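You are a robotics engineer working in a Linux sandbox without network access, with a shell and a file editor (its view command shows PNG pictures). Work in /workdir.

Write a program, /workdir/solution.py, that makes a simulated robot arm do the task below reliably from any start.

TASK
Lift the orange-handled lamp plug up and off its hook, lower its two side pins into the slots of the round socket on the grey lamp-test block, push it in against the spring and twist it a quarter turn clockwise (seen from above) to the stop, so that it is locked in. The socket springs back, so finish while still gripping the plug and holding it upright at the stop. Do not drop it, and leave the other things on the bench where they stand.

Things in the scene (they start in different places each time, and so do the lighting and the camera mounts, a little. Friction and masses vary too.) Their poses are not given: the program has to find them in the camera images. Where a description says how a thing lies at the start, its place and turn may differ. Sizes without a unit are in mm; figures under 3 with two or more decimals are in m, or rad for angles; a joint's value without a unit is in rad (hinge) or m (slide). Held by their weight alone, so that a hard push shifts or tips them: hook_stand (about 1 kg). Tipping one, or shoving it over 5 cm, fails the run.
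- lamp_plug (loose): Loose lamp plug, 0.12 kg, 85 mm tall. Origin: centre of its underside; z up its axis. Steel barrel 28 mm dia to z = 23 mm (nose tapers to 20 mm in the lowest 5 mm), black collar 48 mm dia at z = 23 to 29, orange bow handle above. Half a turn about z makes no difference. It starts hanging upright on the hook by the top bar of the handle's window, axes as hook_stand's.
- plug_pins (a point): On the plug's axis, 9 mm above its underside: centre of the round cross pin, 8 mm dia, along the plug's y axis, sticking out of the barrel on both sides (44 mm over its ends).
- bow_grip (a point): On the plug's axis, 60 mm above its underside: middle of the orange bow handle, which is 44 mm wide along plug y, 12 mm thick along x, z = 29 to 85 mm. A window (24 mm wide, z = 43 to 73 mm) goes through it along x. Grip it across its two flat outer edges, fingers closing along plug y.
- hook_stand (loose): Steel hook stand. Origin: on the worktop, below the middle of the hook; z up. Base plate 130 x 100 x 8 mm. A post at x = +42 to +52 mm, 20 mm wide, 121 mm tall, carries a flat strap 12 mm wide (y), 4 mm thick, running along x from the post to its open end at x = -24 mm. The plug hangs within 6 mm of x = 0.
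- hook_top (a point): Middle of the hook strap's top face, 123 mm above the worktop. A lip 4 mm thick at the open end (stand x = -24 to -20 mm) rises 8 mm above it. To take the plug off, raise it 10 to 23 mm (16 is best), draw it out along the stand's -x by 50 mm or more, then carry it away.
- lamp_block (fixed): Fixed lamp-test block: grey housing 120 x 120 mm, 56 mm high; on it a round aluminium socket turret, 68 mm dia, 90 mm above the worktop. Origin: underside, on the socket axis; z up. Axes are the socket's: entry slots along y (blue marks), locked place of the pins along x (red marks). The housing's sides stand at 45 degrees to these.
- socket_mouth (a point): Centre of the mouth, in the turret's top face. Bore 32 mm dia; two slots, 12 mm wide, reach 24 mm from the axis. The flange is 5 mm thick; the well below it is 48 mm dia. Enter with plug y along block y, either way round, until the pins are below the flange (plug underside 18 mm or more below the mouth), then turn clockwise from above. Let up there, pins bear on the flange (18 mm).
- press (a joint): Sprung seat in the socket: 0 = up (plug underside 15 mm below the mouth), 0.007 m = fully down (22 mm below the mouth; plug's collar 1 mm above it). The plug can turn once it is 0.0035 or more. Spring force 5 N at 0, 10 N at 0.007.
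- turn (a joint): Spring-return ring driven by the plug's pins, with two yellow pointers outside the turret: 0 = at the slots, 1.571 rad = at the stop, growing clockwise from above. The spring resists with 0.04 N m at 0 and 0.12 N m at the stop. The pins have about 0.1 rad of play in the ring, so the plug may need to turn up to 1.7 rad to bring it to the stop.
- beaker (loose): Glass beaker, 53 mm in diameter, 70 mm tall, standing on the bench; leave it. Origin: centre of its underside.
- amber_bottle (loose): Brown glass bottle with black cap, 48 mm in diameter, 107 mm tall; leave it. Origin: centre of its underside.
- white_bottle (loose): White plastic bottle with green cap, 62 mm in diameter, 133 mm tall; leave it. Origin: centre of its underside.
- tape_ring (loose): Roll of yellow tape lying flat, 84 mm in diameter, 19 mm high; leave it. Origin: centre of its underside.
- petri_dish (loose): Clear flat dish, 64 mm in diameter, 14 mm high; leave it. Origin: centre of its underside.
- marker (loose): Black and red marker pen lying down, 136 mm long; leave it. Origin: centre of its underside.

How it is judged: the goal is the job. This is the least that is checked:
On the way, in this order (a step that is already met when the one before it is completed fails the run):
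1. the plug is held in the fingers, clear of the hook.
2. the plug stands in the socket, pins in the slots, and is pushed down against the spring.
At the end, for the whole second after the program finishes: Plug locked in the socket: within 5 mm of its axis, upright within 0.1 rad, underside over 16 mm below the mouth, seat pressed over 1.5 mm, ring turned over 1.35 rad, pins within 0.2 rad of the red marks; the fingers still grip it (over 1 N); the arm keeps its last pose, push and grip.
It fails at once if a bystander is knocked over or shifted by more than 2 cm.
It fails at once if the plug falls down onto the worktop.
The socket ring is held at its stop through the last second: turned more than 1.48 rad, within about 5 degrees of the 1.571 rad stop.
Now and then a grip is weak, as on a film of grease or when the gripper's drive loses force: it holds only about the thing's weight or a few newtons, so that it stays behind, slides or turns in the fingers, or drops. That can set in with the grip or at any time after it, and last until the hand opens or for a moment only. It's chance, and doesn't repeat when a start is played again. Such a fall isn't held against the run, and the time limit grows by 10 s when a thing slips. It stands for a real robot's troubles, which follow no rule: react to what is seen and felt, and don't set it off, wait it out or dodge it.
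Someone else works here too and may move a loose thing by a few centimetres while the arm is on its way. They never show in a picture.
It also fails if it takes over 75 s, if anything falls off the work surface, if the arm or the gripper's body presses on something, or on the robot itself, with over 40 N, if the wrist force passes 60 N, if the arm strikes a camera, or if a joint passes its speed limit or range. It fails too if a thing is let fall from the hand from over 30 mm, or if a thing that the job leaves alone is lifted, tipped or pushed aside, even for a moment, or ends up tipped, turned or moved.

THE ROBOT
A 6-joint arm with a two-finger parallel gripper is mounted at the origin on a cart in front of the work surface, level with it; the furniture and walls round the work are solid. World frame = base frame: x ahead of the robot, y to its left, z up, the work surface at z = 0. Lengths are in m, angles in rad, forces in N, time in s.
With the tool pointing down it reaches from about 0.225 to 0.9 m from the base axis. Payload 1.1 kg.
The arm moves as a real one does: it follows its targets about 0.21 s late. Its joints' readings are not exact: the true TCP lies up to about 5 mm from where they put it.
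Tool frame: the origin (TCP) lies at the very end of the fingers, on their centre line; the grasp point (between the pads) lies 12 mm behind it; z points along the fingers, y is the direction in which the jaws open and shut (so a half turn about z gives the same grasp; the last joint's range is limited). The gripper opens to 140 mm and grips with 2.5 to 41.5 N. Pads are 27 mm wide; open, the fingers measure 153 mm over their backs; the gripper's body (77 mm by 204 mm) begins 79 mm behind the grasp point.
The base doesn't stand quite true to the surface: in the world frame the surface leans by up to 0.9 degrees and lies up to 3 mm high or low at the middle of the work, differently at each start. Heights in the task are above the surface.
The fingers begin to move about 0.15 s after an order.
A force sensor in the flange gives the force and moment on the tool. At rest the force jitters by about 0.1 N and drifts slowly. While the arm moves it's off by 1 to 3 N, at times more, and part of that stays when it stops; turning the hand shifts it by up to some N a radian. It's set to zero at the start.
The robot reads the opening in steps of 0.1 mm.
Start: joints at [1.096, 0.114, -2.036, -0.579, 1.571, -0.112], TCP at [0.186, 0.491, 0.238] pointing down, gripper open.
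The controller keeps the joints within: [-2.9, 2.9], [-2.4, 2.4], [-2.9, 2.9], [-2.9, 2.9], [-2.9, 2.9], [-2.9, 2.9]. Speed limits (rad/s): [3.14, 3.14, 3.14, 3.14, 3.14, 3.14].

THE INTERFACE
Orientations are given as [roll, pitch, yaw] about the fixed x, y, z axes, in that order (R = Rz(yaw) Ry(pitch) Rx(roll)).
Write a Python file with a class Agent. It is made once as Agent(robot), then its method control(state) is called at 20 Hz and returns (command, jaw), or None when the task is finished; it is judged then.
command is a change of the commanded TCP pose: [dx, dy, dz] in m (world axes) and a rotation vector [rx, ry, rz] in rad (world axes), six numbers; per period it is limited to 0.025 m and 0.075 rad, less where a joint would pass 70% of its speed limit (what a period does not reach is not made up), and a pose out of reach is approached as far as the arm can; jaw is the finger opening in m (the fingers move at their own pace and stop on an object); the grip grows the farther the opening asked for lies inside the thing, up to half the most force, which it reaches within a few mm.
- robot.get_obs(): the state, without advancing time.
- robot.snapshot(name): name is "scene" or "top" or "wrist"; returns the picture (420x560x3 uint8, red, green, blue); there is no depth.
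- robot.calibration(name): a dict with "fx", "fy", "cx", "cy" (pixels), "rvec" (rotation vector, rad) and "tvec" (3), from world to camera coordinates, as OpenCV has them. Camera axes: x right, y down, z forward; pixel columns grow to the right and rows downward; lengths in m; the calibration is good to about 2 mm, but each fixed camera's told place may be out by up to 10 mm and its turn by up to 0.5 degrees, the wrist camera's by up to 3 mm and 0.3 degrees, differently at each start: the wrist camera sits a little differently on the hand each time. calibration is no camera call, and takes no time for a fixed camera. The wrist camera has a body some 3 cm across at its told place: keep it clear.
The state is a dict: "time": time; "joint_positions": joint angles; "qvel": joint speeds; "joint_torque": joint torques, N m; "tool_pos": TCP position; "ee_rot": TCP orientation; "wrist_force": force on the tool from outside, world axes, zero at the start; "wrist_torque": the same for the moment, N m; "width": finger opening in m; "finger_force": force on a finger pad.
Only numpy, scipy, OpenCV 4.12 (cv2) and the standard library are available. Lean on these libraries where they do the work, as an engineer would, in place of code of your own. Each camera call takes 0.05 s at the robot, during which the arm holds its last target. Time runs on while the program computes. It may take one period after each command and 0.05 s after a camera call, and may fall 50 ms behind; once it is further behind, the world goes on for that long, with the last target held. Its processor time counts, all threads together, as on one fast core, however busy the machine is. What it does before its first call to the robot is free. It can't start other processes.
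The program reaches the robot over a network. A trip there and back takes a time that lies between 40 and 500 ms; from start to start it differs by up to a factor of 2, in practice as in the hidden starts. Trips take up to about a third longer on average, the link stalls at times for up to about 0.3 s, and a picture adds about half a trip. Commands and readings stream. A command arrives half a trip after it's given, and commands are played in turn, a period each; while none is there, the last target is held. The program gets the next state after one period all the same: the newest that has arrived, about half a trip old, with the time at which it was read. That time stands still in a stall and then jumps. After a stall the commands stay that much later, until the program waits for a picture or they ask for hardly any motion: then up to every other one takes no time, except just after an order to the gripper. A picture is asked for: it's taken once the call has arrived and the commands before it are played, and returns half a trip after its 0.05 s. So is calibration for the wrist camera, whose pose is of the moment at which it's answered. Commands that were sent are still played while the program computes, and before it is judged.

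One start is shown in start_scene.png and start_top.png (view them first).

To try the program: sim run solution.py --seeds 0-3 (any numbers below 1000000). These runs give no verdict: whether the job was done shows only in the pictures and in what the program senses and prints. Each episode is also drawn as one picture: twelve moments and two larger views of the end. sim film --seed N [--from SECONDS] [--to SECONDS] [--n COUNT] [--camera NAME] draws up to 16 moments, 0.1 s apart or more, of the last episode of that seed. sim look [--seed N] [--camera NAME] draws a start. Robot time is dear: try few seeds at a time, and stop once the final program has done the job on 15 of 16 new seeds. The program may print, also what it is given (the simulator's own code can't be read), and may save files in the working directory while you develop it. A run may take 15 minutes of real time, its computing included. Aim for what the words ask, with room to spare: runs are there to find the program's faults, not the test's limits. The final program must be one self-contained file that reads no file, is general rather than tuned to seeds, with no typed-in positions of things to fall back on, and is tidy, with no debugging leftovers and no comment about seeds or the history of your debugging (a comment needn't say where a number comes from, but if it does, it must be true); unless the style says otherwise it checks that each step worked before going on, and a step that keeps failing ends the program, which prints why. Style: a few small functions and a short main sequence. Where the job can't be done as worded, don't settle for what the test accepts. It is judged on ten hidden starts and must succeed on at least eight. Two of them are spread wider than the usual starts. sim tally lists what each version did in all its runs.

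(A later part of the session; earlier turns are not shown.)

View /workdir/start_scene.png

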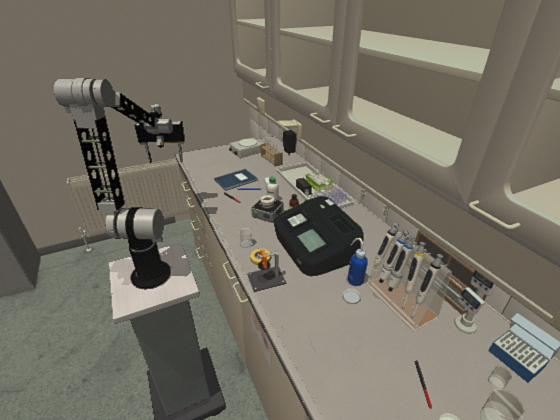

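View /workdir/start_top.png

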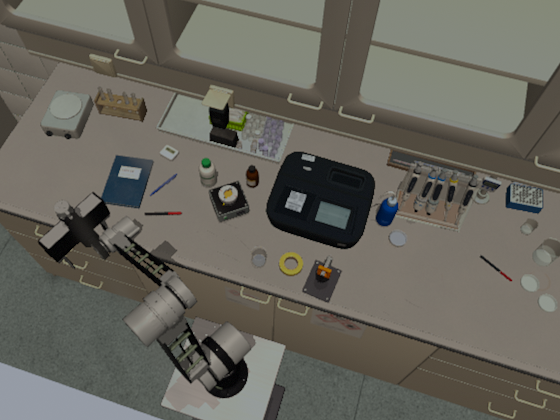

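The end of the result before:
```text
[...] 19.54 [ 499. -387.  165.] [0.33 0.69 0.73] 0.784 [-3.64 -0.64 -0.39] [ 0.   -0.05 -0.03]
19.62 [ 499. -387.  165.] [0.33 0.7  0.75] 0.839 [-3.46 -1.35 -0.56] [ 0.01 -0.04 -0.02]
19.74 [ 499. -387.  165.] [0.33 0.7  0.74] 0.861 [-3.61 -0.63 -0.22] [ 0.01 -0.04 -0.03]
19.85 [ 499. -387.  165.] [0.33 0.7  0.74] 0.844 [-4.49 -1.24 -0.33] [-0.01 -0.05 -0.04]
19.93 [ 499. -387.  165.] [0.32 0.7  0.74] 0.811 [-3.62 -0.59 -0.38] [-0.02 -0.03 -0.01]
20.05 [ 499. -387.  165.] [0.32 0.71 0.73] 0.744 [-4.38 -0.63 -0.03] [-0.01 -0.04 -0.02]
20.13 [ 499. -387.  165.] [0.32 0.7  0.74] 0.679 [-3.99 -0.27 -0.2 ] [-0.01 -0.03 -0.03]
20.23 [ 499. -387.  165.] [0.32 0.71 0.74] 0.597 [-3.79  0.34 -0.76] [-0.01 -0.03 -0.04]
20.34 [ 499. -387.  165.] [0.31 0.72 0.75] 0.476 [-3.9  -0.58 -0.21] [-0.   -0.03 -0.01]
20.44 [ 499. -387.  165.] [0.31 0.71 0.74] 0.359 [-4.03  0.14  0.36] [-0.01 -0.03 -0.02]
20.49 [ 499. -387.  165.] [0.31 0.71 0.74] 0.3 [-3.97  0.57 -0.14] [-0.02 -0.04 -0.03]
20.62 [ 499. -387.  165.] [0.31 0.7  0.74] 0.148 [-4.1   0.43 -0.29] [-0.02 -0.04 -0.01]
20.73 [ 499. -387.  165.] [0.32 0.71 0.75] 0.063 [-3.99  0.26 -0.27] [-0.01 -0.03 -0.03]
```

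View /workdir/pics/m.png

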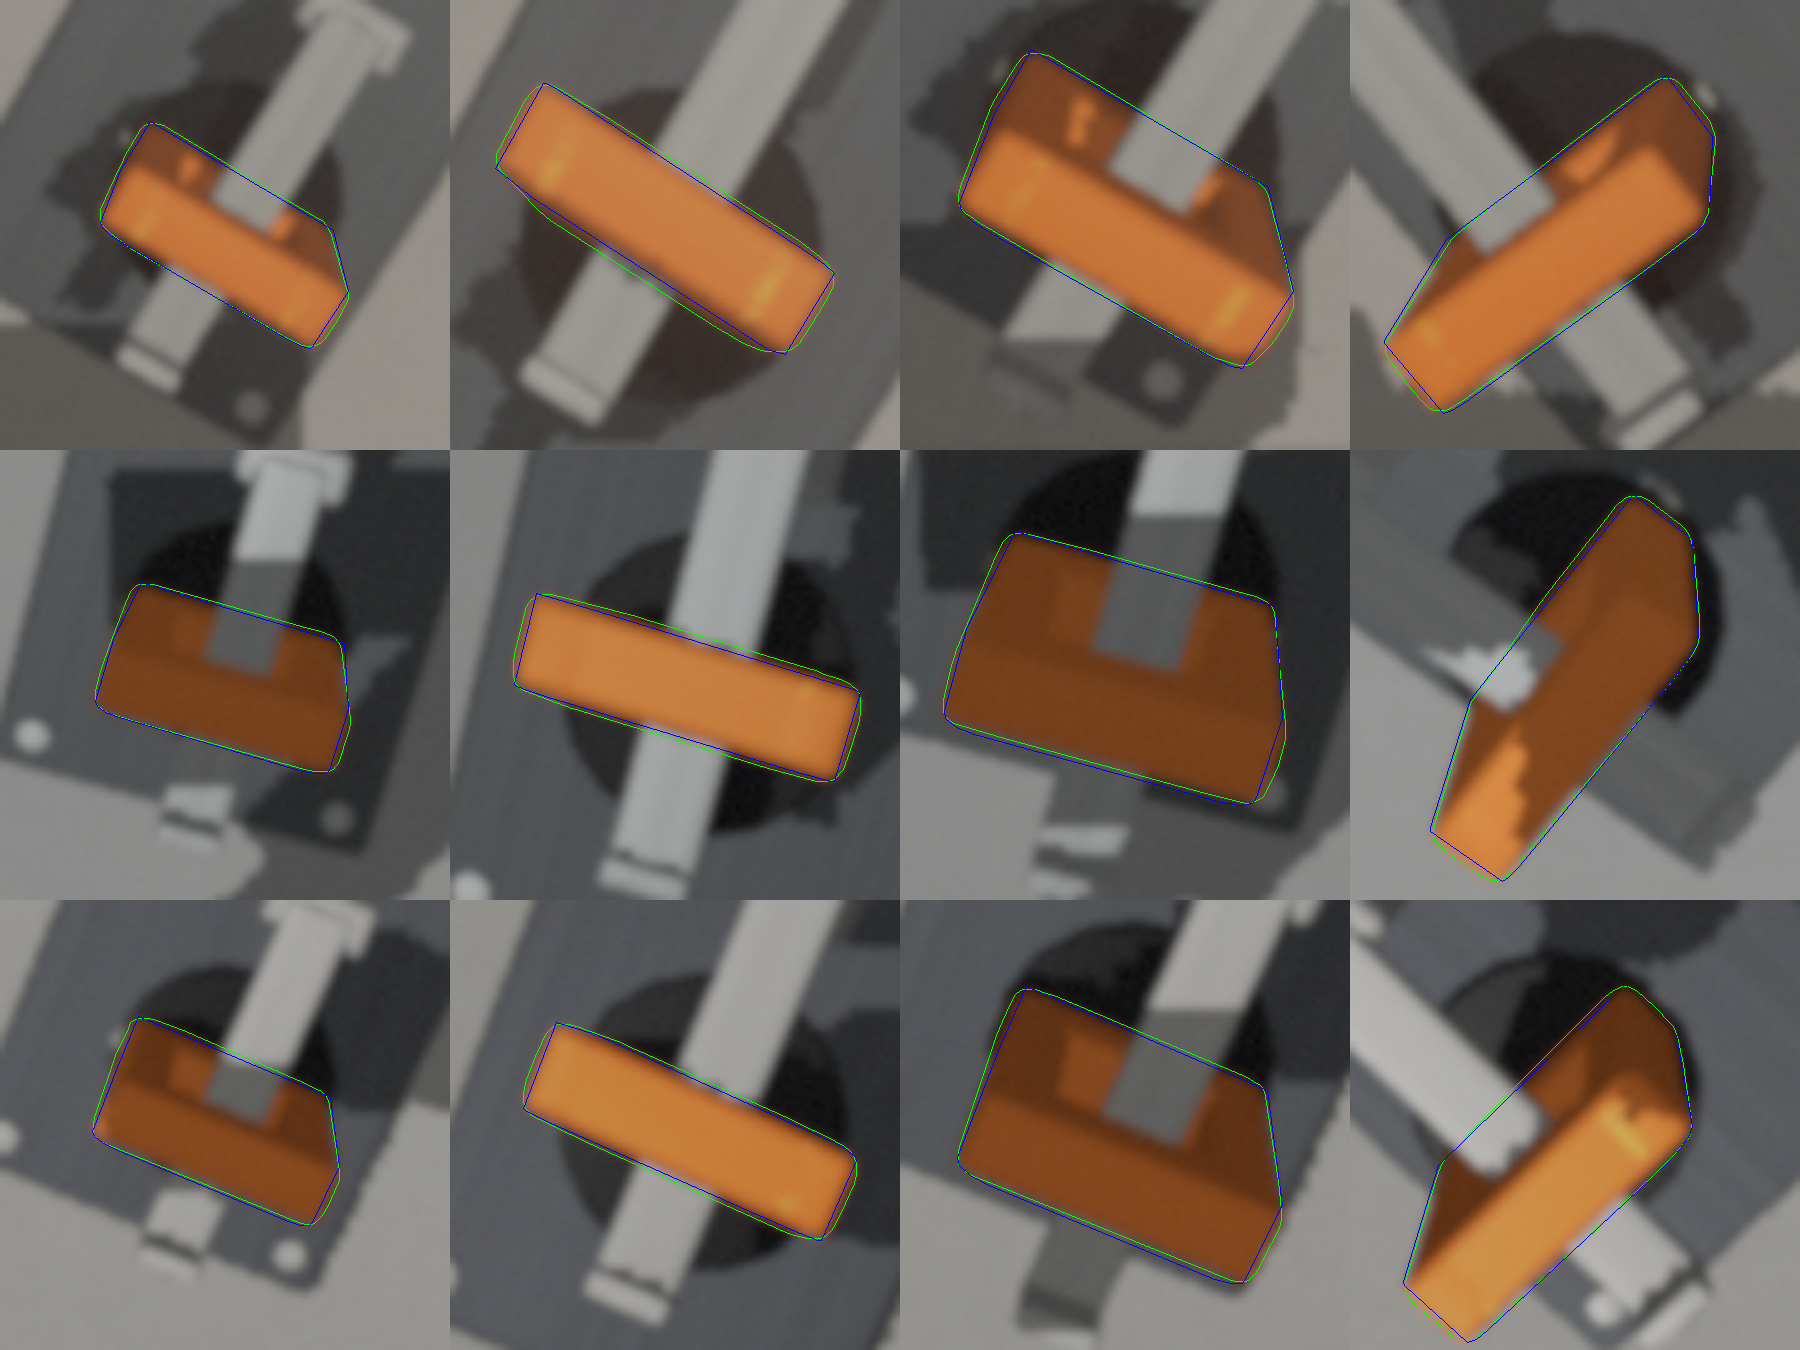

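```bash
cd /workdir; cat > solution.py <<'E'
"""Take the lamp plug off its hook and lock it into the bayonet socket."""
import cv2
import numpy as np
from scipy.ndimage import map_coordinates
from scipy.optimize import least_squares
from scipy.spatial.transform import Rotation as Rot

DT = 0.05
UP = np.array([0.0, 0.0, 1.0])
FLIP = Rot.from_euler("x", np.pi)   # from an upright frame to the tool's

MOUTH_Z = 0.090
MARK_RADIUS = 0.0293
HANG_Z = 0.050
STRAP_Z = 0.073
GRIP_Z = 0.039
TRAVEL_Z = 0.21
OPEN, SHUT = 0.10, 0.025


class StepFailed(Exception):
    pass


class Pose:
    """A rigid frame; a * b composes two, a(points) maps points out of it."""

    def __init__(self, p, R=Rot.identity()):
        self.p, self.R = np.array(p, float), R

    def __mul__(self, other):
        return Pose(self(other.p), self.R * other.R)

    def __call__(self, points):
        return self.R.apply(points) + self.p

    def inv(self):
        return Pose(-self.R.inv().apply(self.p), self.R.inv())

    def shifted(self, offset):
        return Pose(self.p + offset, self.R)

    @property
    def angles(self):
        return self.R.as_euler("xyz")


def upright(p, yaw):
    return Pose(p, Rot.from_euler("z", yaw))


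def nearest_half_turn(yaw, wanted):
    return wanted + (yaw - wanted + np.pi / 2) % np.pi - np.pi / 2


def azimuth(p):
    return np.arctan2(p[1], p[0])


def camera_pose(cal):
    return Pose(np.ravel(cal["tvec"]), Rot.from_rotvec(np.ravel(cal["rvec"]))).inv()


class View:
    def __init__(self, image, cal, camera):
        self.image, self.cal, self.camera = image.astype(np.float32), cal, camera
        K = np.array([[cal["fx"], 0, cal["cx"]], [0, cal["fy"], cal["cy"]], [0, 0, 1]])
        self.P = K @ np.c_[camera.inv().R.as_matrix(), camera.inv().p]

    def project(self, points):
        q = points @ self.P[:, :3].T + self.P[:, 3]
        return q[..., :2] / q[..., 2:]

    def back_project(self, pixel, z):
        ray = np.linalg.solve(self.P[:, :3], np.r_[pixel, 1])
        return self.camera.p + ray * (z - self.camera.p[2]) / ray[2]

    def plan(self, frame, half_x, half_y, step):
        """The picture rectified onto a frame's xy plane, and each cell's point in that frame."""
        x, y = np.meshgrid(np.arange(-half_x, half_x, step), np.arange(-half_y, half_y, step))
        cells = np.dstack([x, y, 0 * x])
        pixels = self.project(cells @ frame.R.as_matrix().T + frame.p).astype(np.float32)
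        return cv2.remap(self.image, pixels, None, cv2.INTER_LINEAR), cells


def ring_mean(image, step, inner, outer):
    n = int(outer / step) + 1
    r = np.hypot(*np.mgrid[-n:n + 1, -n:n + 1]) * step
    kernel = ((r >= inner) & (r < outer)).astype(np.float32)
    return cv2.filter2D(image, -1, kernel / kernel.sum())


def peak(score):
    return np.unravel_index(score.argmax(), score.shape)


def orange(image):
    r, g, b = np.moveaxis(image, 2, 0)
    level = r - 1.5 * g + 0.5 * b
    return level, (level > 0.12 * r) & (r - b > 0.45 * r) & (g - b > 0.12 * r) & (r > 45)


def spot_socket(view, area, half_x, half_y, step):
    plan, cells = view.plan(area, half_x, half_y, step)
    r, g, b = np.moveaxis(np.log(plan + 8), 2, 0)
    turret = ring_mean(b, step, 0.024, 0.032) - ring_mean(g, step, 0.038, 0.050)
    seat = ring_mean(g - b, step, 0, 0.013) - ring_mean(g - b, step, 0.022, 0.032)
    score = np.minimum(turret, 2 * seat)
    if score.max() < 0.2:
        raise StepFailed("the socket is not in view")
    return area(cells[peak(score)])


def spot_plug(view, area, half_x, half_y, step):
    plan, cells = view.plan(area, half_x, half_y, step)
    level, mask = orange(plan)
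    score = ring_mean(level * mask, step, 0, 0.022)
    if score.max() < 2:
        raise StepFailed("the plug is not in view")
    return area(cells[peak(score)])


def mark_points(socket):
    return socket(MARK_RADIUS * np.array([[1, 0, 0], [0, 1, 0], [-1, 0, 0], [0, -1, 0.0]]))


def find_marks(view, guess):
    """Pixels of the turret's red, blue, red and blue marks, and the frame they roughly give."""
    centre = spot_socket(view, Pose(guess), 0.09, 0.09, 0.0015)
    plan, cells = view.plan(Pose(centre), 0.04, 0.04, 0.0004)
    r, g, b = np.moveaxis(np.log(plan + 8), 2, 0)
    band = abs(np.linalg.norm(cells, axis=2) - MARK_RADIUS) < 0.004
    tints = [t - np.median(t[band]) for t in (r - g, b - r)] * 2
    yaws = nearest_half_turn(np.arange(0, np.pi, 0.02), azimuth(guess) + np.pi / 4)
    spokes = [np.c_[np.cos(yaws + k * np.pi / 2), np.sin(yaws + k * np.pi / 2)] for k in range(4)]
    score = sum(map_coordinates(cv2.GaussianBlur(tint, (0, 0), 4), (MARK_RADIUS * s.T[::-1] + 0.04) / 0.0004, order=1)
                for tint, s in zip(tints, spokes))
    socket = upright(centre, yaws[score.argmax()])
    marks = []
    for tint, mark in zip(tints, mark_points(socket) - centre):
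        for _ in range(3):
            near = tint * (np.linalg.norm(cells - mark, axis=2) < 0.004)
            if near.max() < 0.1:
                raise StepFailed("a mark on the socket is hidden")
            weight = np.clip(near - 0.35 * near.max(), 0, None)
            mark = np.tensordot(weight, cells, 2) / weight.sum()
        marks.append(centre + mark)
    return view.project(np.array(marks)), socket


def fit_socket(views, hands, guess):
    """The socket's frame and the camera's offset from its told place."""
    marks = [find_marks(view, guess.p)[0] for view in views]

    def misfit(x):
        points = mark_points(upright(x[:3], x[3]))
        return np.ravel([view.project(points - hand.R.apply([x[4], x[5], 0])) - seen
                         for view, hand, seen in zip(views, hands, marks)])

    fit = least_squares(misfit, np.r_[guess.p, guess.angles[2], 0, 0], x_scale="jac")
    if fit.fun.std() > 0.7:
        raise StepFailed("the views of the socket disagree")
    print('socket',fit.x,fit.fun.std())
    return upright(fit.x[:3], fit.x[3]), np.r_[fit.x[4:], 0]


def handle_corners(radius=0.005):
    arc = np.linspace(0, np.pi / 2, 4)
    side = [(0.022, 0.029), *zip(0.022 - radius * (1 - np.cos(arc)), 0.085 - radius * (1 - np.sin(arc)))]
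    return np.array([(x, sign * y, z) for x in (-0.006, 0.006) for sign in (-1, 1) for y, z in side])


HANDLE = handle_corners()


def handle_outline(view):
    """Sub-pixel points on the outer outline of the largest orange patch."""
    level, mask = orange(view.image)
    mask = cv2.morphologyEx(mask.astype(np.uint8), cv2.MORPH_OPEN, np.ones((3, 3)))
    count, labels, stats, _ = cv2.connectedComponentsWithStats(cv2.dilate(mask, np.ones((5, 5))))
    if count < 2 or stats[1:, cv2.CC_STAT_AREA].max() < 400:
        raise StepFailed("the plug is not in view")
    label = 1 + stats[1:, cv2.CC_STAT_AREA].argmax()
    x, y, w, h = stats[label, :4]
    crop = np.s_[y:y + h, x:x + w]
    patch = (labels[crop] == label).astype(np.float32)
    core = cv2.erode(mask, np.ones((5, 5)))[crop] * patch
    level = cv2.GaussianBlur(level[crop], (0, 0), 0.6)
    inside = cv2.GaussianBlur(level * core, (0, 0), 2) / (cv2.GaussianBlur(core, (0, 0), 2) + 1e-9)
    fine = cv2.resize(np.where(patch * inside > 0, level - inside / 2, -10), None, fx=4, fy=4) > 0
    contours, _ = cv2.findContours(fine.astype(np.uint8), cv2.RETR_EXTERNAL, cv2.CHAIN_APPROX_NONE)
    points = (max(contours, key=len)[::6, 0] + 0.5) / 4 - 0.5 + [x, y]
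    return points[hull_distance(points, points) > -1.5]


def hull_distance(points, corners):
    """Signed distance of points from the convex hull of corners, positive outside."""
    hull = corners[cv2.convexHull(corners.astype(np.float32), returnPoints=False)[:, 0]]
    edges = np.roll(hull, -1, 0) - hull
    normals = edges[:, ::-1] * [1, -1] / np.linalg.norm(edges, axis=1)[:, None]
    return (points @ normals.T - (hull * normals).sum(1)).max(1)


def fit_handle(view, outline, guess, slack):
    def pose(x):
        return guess * Pose(x[:3], Rot.from_rotvec(x[3:]))

    def misfit(x):
        return np.r_[hull_distance(outline, view.project(pose(x)(HANDLE))), x / slack]

    fit = least_squares(misfit, np.zeros(6), x_scale=[0.001] * 3 + [0.02] * 3, max_nfev=25, ftol=1e-4)
    return pose(fit.x), np.sqrt(np.mean(fit.fun[:-6] ** 2))


def find_upright_plug(view, height):
    outline = handle_outline(view)
    points = np.array([view.back_project(q, height + 0.07) for q in outline])
    across = np.linalg.eigh(np.cov(points[:, :2].T))[1][:, 0]
    guess = upright(points.mean(0) - 0.07 * UP, azimuth(across))
    plug, error = fit_handle(view, outline, guess, np.array([0.05, 0.05, 0.005, 0.001, 0.001, 1]))
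    print('plug',plug.p,plug.angles,error)
    if error > 1.0:
        raise StepFailed("the plug's outline does not fit")
    return plug


def way_off_hook(view, plug):
    """Unit vector to the hook's open end: the strap shows 32 to 42 mm behind the plug only."""
    def strap_contrast(side):
        plan, cells = view.plan(plug * Pose([side * 0.037, 0, STRAP_Z]), 0.005, 0.015, 0.001)
        grey, y = np.log(plan.mean(2) + 8), cells[:, 0, 1]
        return np.median(grey[abs(y) < 0.003].mean(0) - np.maximum(grey[y < -0.011].mean(0), grey[y > 0.011].mean(0)))

    contrast = strap_contrast(1) - strap_contrast(-1)
    print('strap',strap_contrast(1),strap_contrast(-1))
    if abs(contrast) < 0.1:
        raise StepFailed("cannot tell which end of the hook is open")
    return plug.R.apply([-np.sign(contrast), 0, 0])


class Agent:
    def __init__(self, robot):
        self.robot, self.state, self.jaw = robot, robot.get_obs(), OPEN
        self.target = self.hand
        self.wrist_cal = robot.calibration("wrist")
        self.mount = self.hand.inv() * camera_pose(self.wrist_cal)
        self.steps = self.main()

    def control(self, state):
        self.state = state
        try:
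            return next(self.steps), self.jaw
        except StopIteration:
            return None
        except StepFailed as why:
            print("Giving up:", why)
            return None

    @property
    def hand(self):
        """The TCP's frame, turned so that z is up when the fingers point down."""
        return Pose(self.state["tool_pos"], Rot.from_euler("xyz", self.state["ee_rot"]) * FLIP)

    def step_to(self, pose):
        command = np.r_[pose.p - self.target.p, (pose.R * self.target.R.inv()).as_rotvec()]
        self.target = pose
        return command

    def move(self, goal, speed=0.35, spin=1.3):
        start = self.target
        shift, turn = goal.p - start.p, goal.angles - start.angles
        distance = np.linalg.norm(shift)
        duration = np.pi / 2 * max(distance / speed, np.linalg.norm(turn) / spin, np.sqrt(distance) * 1.2, 0.1)
        for u in (1 - np.cos(np.linspace(0, np.pi, int(duration / DT) + 2)[1:])) / 2:
            yield self.step_to(Pose(start.p + u * shift, Rot.from_euler("xyz", start.angles + u * turn)))

    def pause(self, seconds):
        for _ in range(round(seconds / DT)):
            yield np.zeros(6)

    def settle(self):
        since = self.state["time"]
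        while self.state["time"] < since + 0.45 or (abs(self.state["qvel"]).max() > 0.012 and self.state["time"] < since + 2):
            yield np.zeros(6)

    def look(self):
        yield from self.settle()
        image = self.robot.snapshot("wrist")
        self.state = self.robot.get_obs()
        self.target = self.hand
        return View(image, self.wrist_cal, self.hand * self.mount)

    def overview(self):
        cal = self.robot.calibration("top")
        return View(self.robot.snapshot("top"), cal, camera_pose(cal))

    def travel(self, goal):
        yield from self.move(self.target.shifted(UP * max(TRAVEL_Z - self.target.p[2], 0)))
        yield from self.move(goal.shifted(UP * max(TRAVEL_Z - goal.p[2], 0)))
        yield from self.move(goal)

    def survey_socket(self):
        rough = spot_socket(self.overview(), Pose([0.55, 0, MOUTH_Z]), 0.3, 0.65, 0.003)
        yield from self.travel(upright(rough + 0.09 * UP, azimuth(rough)))
        _, socket = find_marks((yield from self.look()), rough)
        views, hands = [], []
        for turn in (-np.pi / 2, 0):
            yield from self.move(socket * upright(0.05 * UP, turn))
            views.append((yield from self.look()))
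            hands.append(self.hand)
        self.socket, offset = fit_socket(views, hands, socket)
        self.mount = self.mount.shifted(offset)

    def grasp(self, plug):
        for height in (0.105, GRIP_Z):
            for _ in range(4):
                yaw = nearest_half_turn(plug.angles[2], azimuth(plug.p) / 2)
                yield from self.move(upright(plug.p + height * UP, yaw), speed=0.15)
                before, plug = plug, find_upright_plug((yield from self.look()), plug.p[2])
                if np.linalg.norm(plug.p - before.p) < (0.003 if height == GRIP_Z else 0.008):
                    break
        self.jaw = SHUT
        yield from self.pause(1.0)
        yield from self.settle()
        print('grip',self.state['width'],self.state['finger_force'])

    def held_plug(self):
        view = yield from self.look()
        plug, error = fit_handle(view, handle_outline(view), self.hand * Pose(-GRIP_Z * UP), np.array([0.02, 0.02, 0.02, 0.005, 0.1, 0.1]))
        held = self.hand.inv() * plug
        print('held',self.state['time'],held.p,held.angles,error)
        return held

    def take_plug(self):
        rough = spot_plug(self.overview(), Pose([0.55, 0, HANG_Z + 0.075]), 0.3, 0.65, 0.003)
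        yield from self.travel(upright([rough[0] - self.mount.p[0], rough[1], TRAVEL_Z], 0))
        view = yield from self.look()
        plug = find_upright_plug(view, HANG_Z)
        out = way_off_hook(view, plug)
        yield from self.grasp(plug)
        yield from self.held_plug()
        yield from self.move(self.target.shifted(0.016 * UP), speed=0.05)
        yield from self.held_plug()
        yield from self.move(self.target.shifted(0.058 * out), speed=0.08)
        yield from self.held_plug()

    def main(self):
        yield from self.survey_socket()
        yield from self.take_plug()
        yield from self.travel(self.socket * Pose((GRIP_Z + 0.015) * UP))
        held = yield from self.held_plug()
        yield from self.move(self.socket * Pose(0.005 * UP) * held.inv())
        held = yield from self.held_plug()
        f0 = self.state['wrist_force'].copy()
        yield from self.move(self.socket * Pose(0.005 * UP) * held.inv())
        for d in np.arange(-0.005, 0.03, 0.0002):
            yield self.step_to(self.socket * Pose(-d * UP) * held.inv())
            if (self.state['wrist_force'] - f0)[2] > 12: break
        yield from self.settle()
        print('depth',d,self.state['wrist_force'] - f0)
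        if d < 0.019: return
        m0 = self.state['wrist_torque'][2]
        for a in np.r_[np.arange(0, 1.4, 0.03),np.arange(1.4,1.78,.006)]:
            yield self.step_to(self.socket * upright(-d * UP, -a) * held.inv())
            if self.state['wrist_torque'][2] - m0 > 0.45: break
        print('turn',a)
        yield from self.held_plug()
        yield from self.pause(1)
E
cat > dev/wrap.py <<'E'

import pickle as _pk, time as _tm
np.set_printoptions(precision=4,suppress=True,linewidth=200)
_A=Agent
class _Rob:
    def __init__(s,r): s.r=r; s.pics=[]; s.agent=None
    def get_obs(s): return s.r.get_obs()
    def calibration(s,n): return s.r.calibration(n)
    def snapshot(s,n):
        im=s.r.snapshot(n); a=s.agent
        s.pics.append(('',n,im,a.wrist_cal if n=='wrist' else s.r.calibration(n),s.r.get_obs(),a.mount.p.copy(),a.mount.R.as_rotvec())); return im
class Agent(_A):
    def __init__(s,robot):
        s._r=_Rob(robot); s._r.agent=s; s._log=[]; s._id='%d'%(_tm.time()*1000%1e9); print('id',s._id); super().__init__(s._r)
    def _dump(s):
        k=getattr(s,'socket',None)
        _pk.dump((s._log,s._r.pics,None if k is None else (k.p,k.R.as_rotvec())),open('data/r_%s.pkl'%s._id,'wb'))
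    def control(s,st):
        s._log.append((dict(st),s.target.p.copy(),s.target.angles,s.jaw))
        try: c=super().control(st)
        except Exception: s._dump(); raise
        if c is None:
            for n in ('wrist',): s._r.snapshot(n)
            s._dump()
        return c
E
cat > dev/run.sh <<'E'
cd /workdir; cat solution.py dev/wrap.py > dev/try.py; sim run dev/try.py --seeds $1
E
python3 - <<'E'
import glob,pickle,time,numpy as np
from solution import *
np.set_printoptions(precision=4,suppress=True,linewidth=200)
for f in sorted(glob.glob('data/c1*')):
    log,pics=pickle.load(open(f,'rb')); V=[View(p[2],p[3],camera_pose(p[3])) for p in pics]
    t=time.time(); s=spot_socket(V[0],Pose([0.55, 0, MOUTH_Z]), 0.3, 0.65, 0.003); print(s,spot_plug(V[0],Pose([0.55, 0, .125]), 0.3, 0.65, 0.003),time.time()-t)
    H=[Pose(p[4]['tool_pos'],Rot.from_euler('xyz',p[4]['ee_rot'])*FLIP) for p in pics]
    t=time.time();_,k=find_marks(V[2],s); fit_socket(V[2:5],H[2:5],k); print(time.time()-t)
    for v in V[5:9]:
        t=time.time(); p=find_upright_plug(v,.05); print(time.time()-t)
    print(way_off_hook(V[6],find_upright_plug(V[6],.05)))
E
```

```text
[0.475 0.217 0.09 ] [ 0.406 -0.401  0.125] 0.032872676849365234
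socket [ 0.4862  0.2014  0.0862  1.6692  0.003  -0.002 ] 0.15089536160335154
0.09605169296264648
plug [ 0.4136 -0.4147  0.0458] [-0.0001 -0.0004  2.5847] 0.5617822667473571
0.012878179550170898
plug [ 0.4149 -0.4137  0.0538] [ 0.     -0.0008  2.5934] 0.5190345737069393
0.008027076721191406
plug [ 0.4141 -0.4146  0.0456] [-0.0004 -0.001   2.5836] 0.7525446090181348
0.00969076156616211
plug [ 0.4182 -0.4122  0.0478] [ 0.0005 -0.0013  2.6054] 0.808735363262911
0.00890970230102539
plug [ 0.4149 -0.4137  0.0538] [ 0.     -0.0008  2.5934] 0.5190345737069393
strap -0.23334694 0.42283678
[-0.8535  0.5211  0.0008]
[0.538 0.169 0.09 ] [ 0.523 -0.407  0.125] 0.028448820114135742
socket [0.5295 0.1703 0.0896 1.2289 0.0036 0.0008] 0.17468066676996064
0.09839773178100586
plug [ 0.5199 -0.4065  0.0445] [-0.0002 -0.0004  2.8575] 0.5068020660640173
0.009816169738769531
plug [ 0.5204 -0.4064  0.0531] [0.     0.0004 2.8548] 0.41504648100798813
0.008970975875854492
plug [ 0.52   -0.4066  0.044 ] [-0.0004 -0.0009  2.8523] 0.6747605197908277
0.01031184196472168
plug [ 0.5214 -0.4026  0.0463] [ 0.0002 -0.0006  2.8758] 0.7743634629979294
0.00961446762084961
plug [ 0.5204 -0.4064  0.0531] [0.     0.0004 2.8548] 0.41504648100798813
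strap -0.15096283 0.64381766
[-0.9592  0.2829 -0.0004]
[0.43  0.142 0.09 ] [ 0.499 -0.386  0.125] 0.027059078216552734
socket [0.4171 0.1356 0.0841 1.327  0.0037 0.0007] 0.09164198243947996
0.0963287353515625
plug [ 0.4896 -0.3924  0.0409] [-0.0002 -0.0005  2.7232] 0.5812064698822946
0.010233402252197266
plug [ 0.4893 -0.392   0.0481] [-0.     -0.0003  2.725 ] 0.37141617751252726
0.009594917297363281
plug [ 0.4889 -0.392   0.0374] [-0.0007 -0.0008  2.7228] 0.675551561445077
0.011310815811157227
plug [ 0.4902 -0.387   0.0386] [ 0.0002 -0.0003  2.745 ] 0.5913286223436264
0.011304378509521484
plug [ 0.4893 -0.392   0.0481] [-0.     -0.0003  2.725 ] 0.37141617751252726
strap -0.028491497 0.6244881
[-0.9145  0.4047  0.0003]
```

```bash
cd /workdir; bash dev/run.sh 1; cat > dev/tr.py <<'E'
import sys,pickle,numpy as np
np.set_printoptions(precision=2,suppress=True,linewidth=200)
from scipy.spatial.transform import Rotation as Rot
log,pics,k=pickle.load(open('data/r_%s.pkl'%sys.argv[1],'rb'))
a,b,n=float(sys.argv[2]),float(sys.argv[3]),int(sys.argv[4])
for s,p,r,j in [l for l in log if a<=l[0]['time']<=b][::n]:
    print('%.2f'%s['time'],(p-k[0])*1000,(s['tool_pos']-k[0])*1000,'yaw %.3f %.3f'%(r[2],s['ee_rot'][2]),s['wrist_force'],s['wrist_torque'],'w %.1f f %.1f'%(s['width']*1000,s['finger_force']))
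E
```

```text
seed 1: ran (17.88 s, 0.05 s of it while the program computed)
  peaks (forces smoothed over 0.04 s; joint_speed as a share of its limit): {'wrist_N': 0.88, 'joint_speed': 0.4}
  printed:
    id 225190401
    socket [ 0.4861  0.202   0.0868  1.6679  0.0033 -0.0018] 0.14783902038927405
    plug [ 0.4185 -0.4156  0.0543] [ 0.     -0.0005  2.5944] 0.4660801636680542
    strap -0.18813157 0.42721033
    plug [ 0.4175 -0.4163  0.0476] [ 0.0003 -0.0014  2.5943] 0.9202991221160257
    plug [ 0.4171 -0.4163  0.0472] [ 0.0014 -0.0042  2.5933] 1.339858630965424
    Giving up: the plug's outline does not fit
seed 1 drawn, picture: /workdir/pics/film_6_1.png
1 run
```

```bash
cd /workdir; cat > dev/ov.py <<'E'
import sys,pickle; sys.path.insert(0,'.')
from solution import *
np.set_printoptions(precision=4,suppress=True,linewidth=200)
def load(i):
    log,pics,k=pickle.load(open('data/r_%s.pkl'%i,'rb')); out=[]
    for p in pics:
        if p[1]!='wrist': continue
        h=Pose(p[4]['tool_pos'],Rot.from_euler('xyz',p[4]['ee_rot'])*FLIP); v=View(p[2],p[3],h*Pose(p[5],Rot.from_rotvec(p[6]))); v.hand=h; v.st=p[4]; out.append(v)
    return out,Pose(k[0],Rot.from_rotvec(k[1]))
def draw(v,plug,S=5,n=75):
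    P=handle_outline(v); c=np.clip(P.mean(0).astype(int)-n,0,[560-2*n,420-2*n]); im=cv2.resize(v.image.astype(np.uint8)[c[1]:c[1]+2*n,c[0]:c[0]+2*n],None,fx=S,fy=S,interpolation=cv2.INTER_CUBIC)
    for q in ((P-c+.5)*S-.5).round().astype(int): cv2.circle(im,tuple(q),1,(0,255,0))
    Q=cv2.convexHull(v.project(plug(HANDLE)).astype(np.float32))[:,0]
    cv2.polylines(im,[((Q-c+.5)*S-.5).round().astype(np.int32)],True,(0,100,255)); return im
if __name__=='__main__':
    V,k=load(sys.argv[1]); row=[]
    for i in map(int,sys.argv[2:]):
        v=V[i]; o=handle_outline(v); p,e=fit_handle(v,o,v.hand*Pose([0,0,-.04]),np.array([.05,.05,.05,.001,.001,1])); print(p.p,p.angles,e); row.append(draw(v,p))
    cv2.imwrite('pics/m.png',np.hstack(row)[...,::-1])
E
python3 dev/ov.py 225190401 4 5
```

View /workdir/pics/m.png

```text
[ 0.4175 -0.4163  0.0475] [-0.0002  0.0014 -0.5476] 0.9213753175342193
[ 0.4171 -0.4163  0.0472] [-0.0016  0.004  -0.5496] 1.3411755064357986
```

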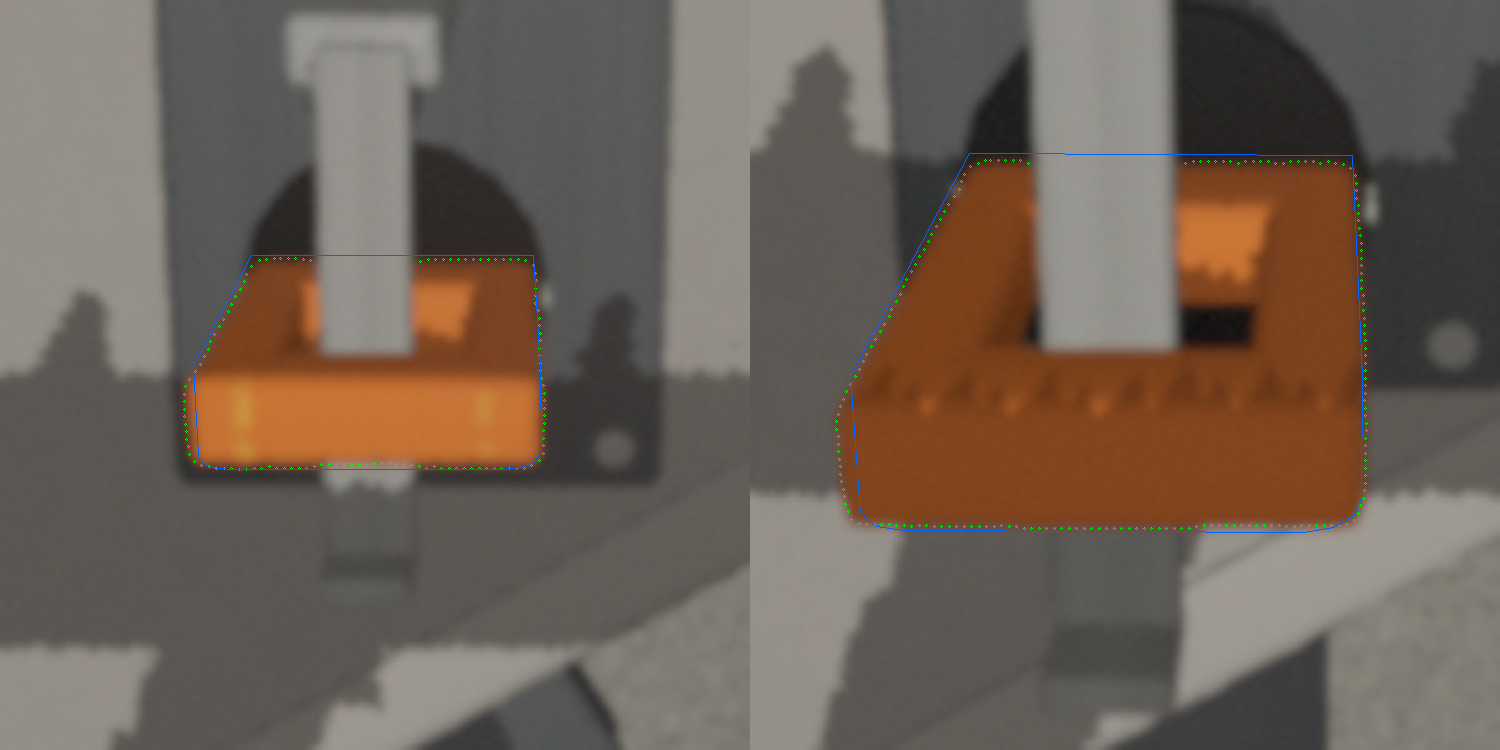

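```bash
cd /workdir; cat > dev/shape.py <<'E'
import sys,glob; sys.path.insert(0,'dev')
from ov import *
def shape(w,t,z0,r,b):
    arc=np.linspace(0,np.pi/2,4); out=[]
    for x,ins in((t,b),(t-b,0)):
        side=[(w-ins,z0),*zip(w-r+(r-ins)*np.cos(arc),.085-r+(r-ins)*np.sin(arc))]
        out+=[(sx*x,s*y,z) for sx in(-1,1) for s in(-1,1) for y,z in side]
    return np.array(out)
sets=[load('225190401')[0][3:6]]
for f in sorted(glob.glob('data/c1*')):
    log,pics=pickle.load(open(f,'rb')); sets.append([View(p[2],p[3],camera_pose(p[3])) for p in pics[5:8]])
O=[[handle_outline(v) for v in s] for s in sets]; G=[find_upright_plug(s[0],.05) for s in sets]
def run(free):
    base=dict(w=.022,t=.006,z0=.029,r=.003,b=.0002,px=0)
    def res(x):
        d=dict(base); d.update(zip(free,x[6*len(sets):])); px=d.pop('px')*1000; H=shape(**d); r=[]
        for i,s in enumerate(sets):
            y=x[6*i:6*i+6]; P=(G[i]*Pose(y[:3],Rot.from_rotvec(y[3:])))(H)
            r+=[hull_distance(o,v.project(P))-px for v,o in zip(s,O[i])]+[y[3:5]/.005]
        return np.concatenate(r)
    f=least_squares(res,np.r_[np.zeros(6*len(sets)),[base[k] for k in free]],x_scale='jac',max_nfev=40)
    print(dict(zip(free,(f.x[6*len(sets):]*1000).round(2))),f.fun.std(),[round(G[i].p[2]+f.x[6*i+2],4) for i in range(len(sets))],f.x[3:5],f.x[9:11])
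run(['r']);run(['r','px']);run(['r','b']);run(['r','z0']);run(['r','b','px']);run(['r','b','z0','px']);run(['w','t','z0','r','b','px'])
E
python3 dev/shape.py
```

```text
plug [ 0.4185 -0.4156  0.0543] [ 0.     -0.0005  2.5944] 0.46608016197676155
plug [ 0.4136 -0.4147  0.0458] [-0.0001 -0.0004  2.5847] 0.5617822667473571
plug [ 0.5199 -0.4065  0.0445] [-0.0002 -0.0004  2.8575] 0.5068020660640173
plug [ 0.4896 -0.3924  0.0409] [-0.0002 -0.0005  2.7232] 0.5812064698822946
{'r': np.float64(0.2)} 0.6221812804300606 [np.float64(0.0481), np.float64(0.0478), np.float64(0.0444), np.float64(0.0376)] [ 0.0097 -0.0226] [ 0.0084 -0.0147]
{'r': np.float64(0.2), 'px': np.float64(-0.26)} 0.7385153630904098 [np.float64(0.0495), np.float64(0.0482), np.float64(0.0448), np.float64(0.0386)] [-0.006  -0.0121] [ 0.0067 -0.0093]
{'r': np.float64(1.28), 'b': np.float64(1.28)} 0.5590520300280447 [np.float64(0.0493), np.float64(0.049), np.float64(0.0455), np.float64(0.0389)] [ 0.0065 -0.0173] [ 0.008  -0.0129]
{'r': np.float64(0.2), 'z0': np.float64(31.69)} 0.5776988950475725 [np.float64(0.048), np.float64(0.0476), np.float64(0.044), np.float64(0.0372)] [ 0.0138 -0.0104] [ 0.0072 -0.0112]
{'r': np.float64(1.74), 'b': np.float64(1.74), 'px': np.float64(0.24)} 0.5563825007756644 [np.float64(0.0495), np.float64(0.0489), np.float64(0.0456), np.float64(0.039)] [ 0.0006 -0.0133] [ 0.0097 -0.0113]
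{'r': np.float64(1.0), 'b': np.float64(1.77), 'z0': np.float64(32.68), 'px': np.float64(0.43)} 0.4852218722384642 [np.float64(0.0483), np.float64(0.0473), np.float64(0.044), np.float64(0.0373)] [ 0.0086 -0.0038] [ 0.0108 -0.0093]
{'w': np.float64(22.08), 't': np.float64(6.03), 'z0': np.float64(32.51), 'r': np.float64(1.04), 'b': np.float64(1.84), 'px': np.float64(0.35)} 0.4843975832451729 [np.float64(0.0483), np.float64(0.0474), np.float64(0.044), np.float64(0.0374)] [ 0.0083 -0.0041] [ 0.0108 -0.0091]
```

```bash
cd /workdir; python3 - <<'E'
s=open('dev/shape.py').read()
a=s.index('def shape'); b=s.index('sets=')
s=s[:a]+'''import itertools
D=np.array([d for d in itertools.product((-1,0,1),repeat=3) if any(d)],float); D/=np.linalg.norm(D,axis=1)[:,None]
def shape(w,t,z0,r,b):
    out=[]
    for c in itertools.product((-1,1),repeat=3):
        c=np.array(c); d=D[(D*c>=0).all(1)]; q=r if c[2]>0 else b
        out+=list(c*(np.array([t,w,(.085-z0)/2])-q)+q*d+[0,0,(.085+z0)/2])
    return np.array(out)
'''+s[b:]
s=s.replace('b=.0002','b=.003').replace("run(['r']);run(['r','px']);","").replace("run(['r','z0']);","").replace(".round(2))",".round(2).tolist())").replace("round(G[i].p[2]+f.x[6*i+2],4)","round(float(G[i].p[2]+f.x[6*i+2]),4)")
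s+='''
    
'''
open('dev/shape.py','w').write(s)
E
python3 dev/shape.py
```

```text
plug [ 0.4185 -0.4156  0.0543] [ 0.     -0.0005  2.5944] 0.46608016197676155
plug [ 0.4136 -0.4147  0.0458] [-0.0001 -0.0004  2.5847] 0.5617822667473571
plug [ 0.5199 -0.4065  0.0445] [-0.0002 -0.0004  2.8575] 0.5068020660640173
plug [ 0.4896 -0.3924  0.0409] [-0.0002 -0.0005  2.7232] 0.5812064698822946
{'r': 1.21, 'b': 1.76} 0.5338704507747466 [0.0488, 0.0486, 0.045, 0.0384] [ 0.0082 -0.0105] [ 0.0071 -0.0107]
{'r': 2.08, 'b': 2.83, 'px': 0.52} 0.4850263190992531 [0.0488, 0.0481, 0.0449, 0.0382] [ 0.008  -0.0049] [ 0.0103 -0.0092]
{'r': 2.03, 'b': 2.68, 'z0': 29.57, 'px': 0.52} 0.4835031828978098 [0.0487, 0.048, 0.0448, 0.0381] [ 0.0085 -0.0032] [ 0.0103 -0.0088]
{'w': 22.06, 't': 6.01, 'z0': 29.3, 'r': 2.1, 'b': 2.74, 'px': 0.47} 0.48256066611563087 [0.0488, 0.0482, 0.0449, 0.0382] [ 0.0083 -0.0035] [ 0.0104 -0.0088]
```

```bash
cd /workdir; python3 - <<'E'
s=open('solution.py').read()
a=s.index('def handle_corners'); b=s.index('HANDLE =')
s=s[:a]+'''def handle_corners(radius=0.0024):
    """Points on the rounded corners of the bow handle, in the plug's frame."""
    steps = np.array([d for d in product((-1, 0, 1), repeat=3) if any(d)])
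    inner = np.array([0.006, 0.022, 0.028]) - radius
    return np.array([inner * corner + radius * d / np.linalg.norm(d) + 0.057 * UP
                     for corner in product((-1, 1), repeat=3) for d in steps if (d * corner >= 0).all()])


'''+s[b:]
s=s.replace('import cv2\n','from itertools import product\n\nimport cv2\n',1)
s=s.replace("view.project(pose(x)(HANDLE))), x / slack]","view.project(pose(x)(HANDLE))) - 0.5, x / slack]")
open('solution.py','w').write(s)
E
python3 dev/ov.py 225190401 3 4 5
```

View /workdir/pics/m.png

```text
[ 0.4187 -0.4157  0.0498] [-0.      0.0002 -0.5486] 0.35119570973197933
[ 0.4177 -0.4163  0.0486] [-0.      0.0003 -0.5475] 0.3456652341726775
[ 0.4177 -0.4167  0.0486] [-0.0008  0.0007 -0.55  ] 0.32604233768954066
```

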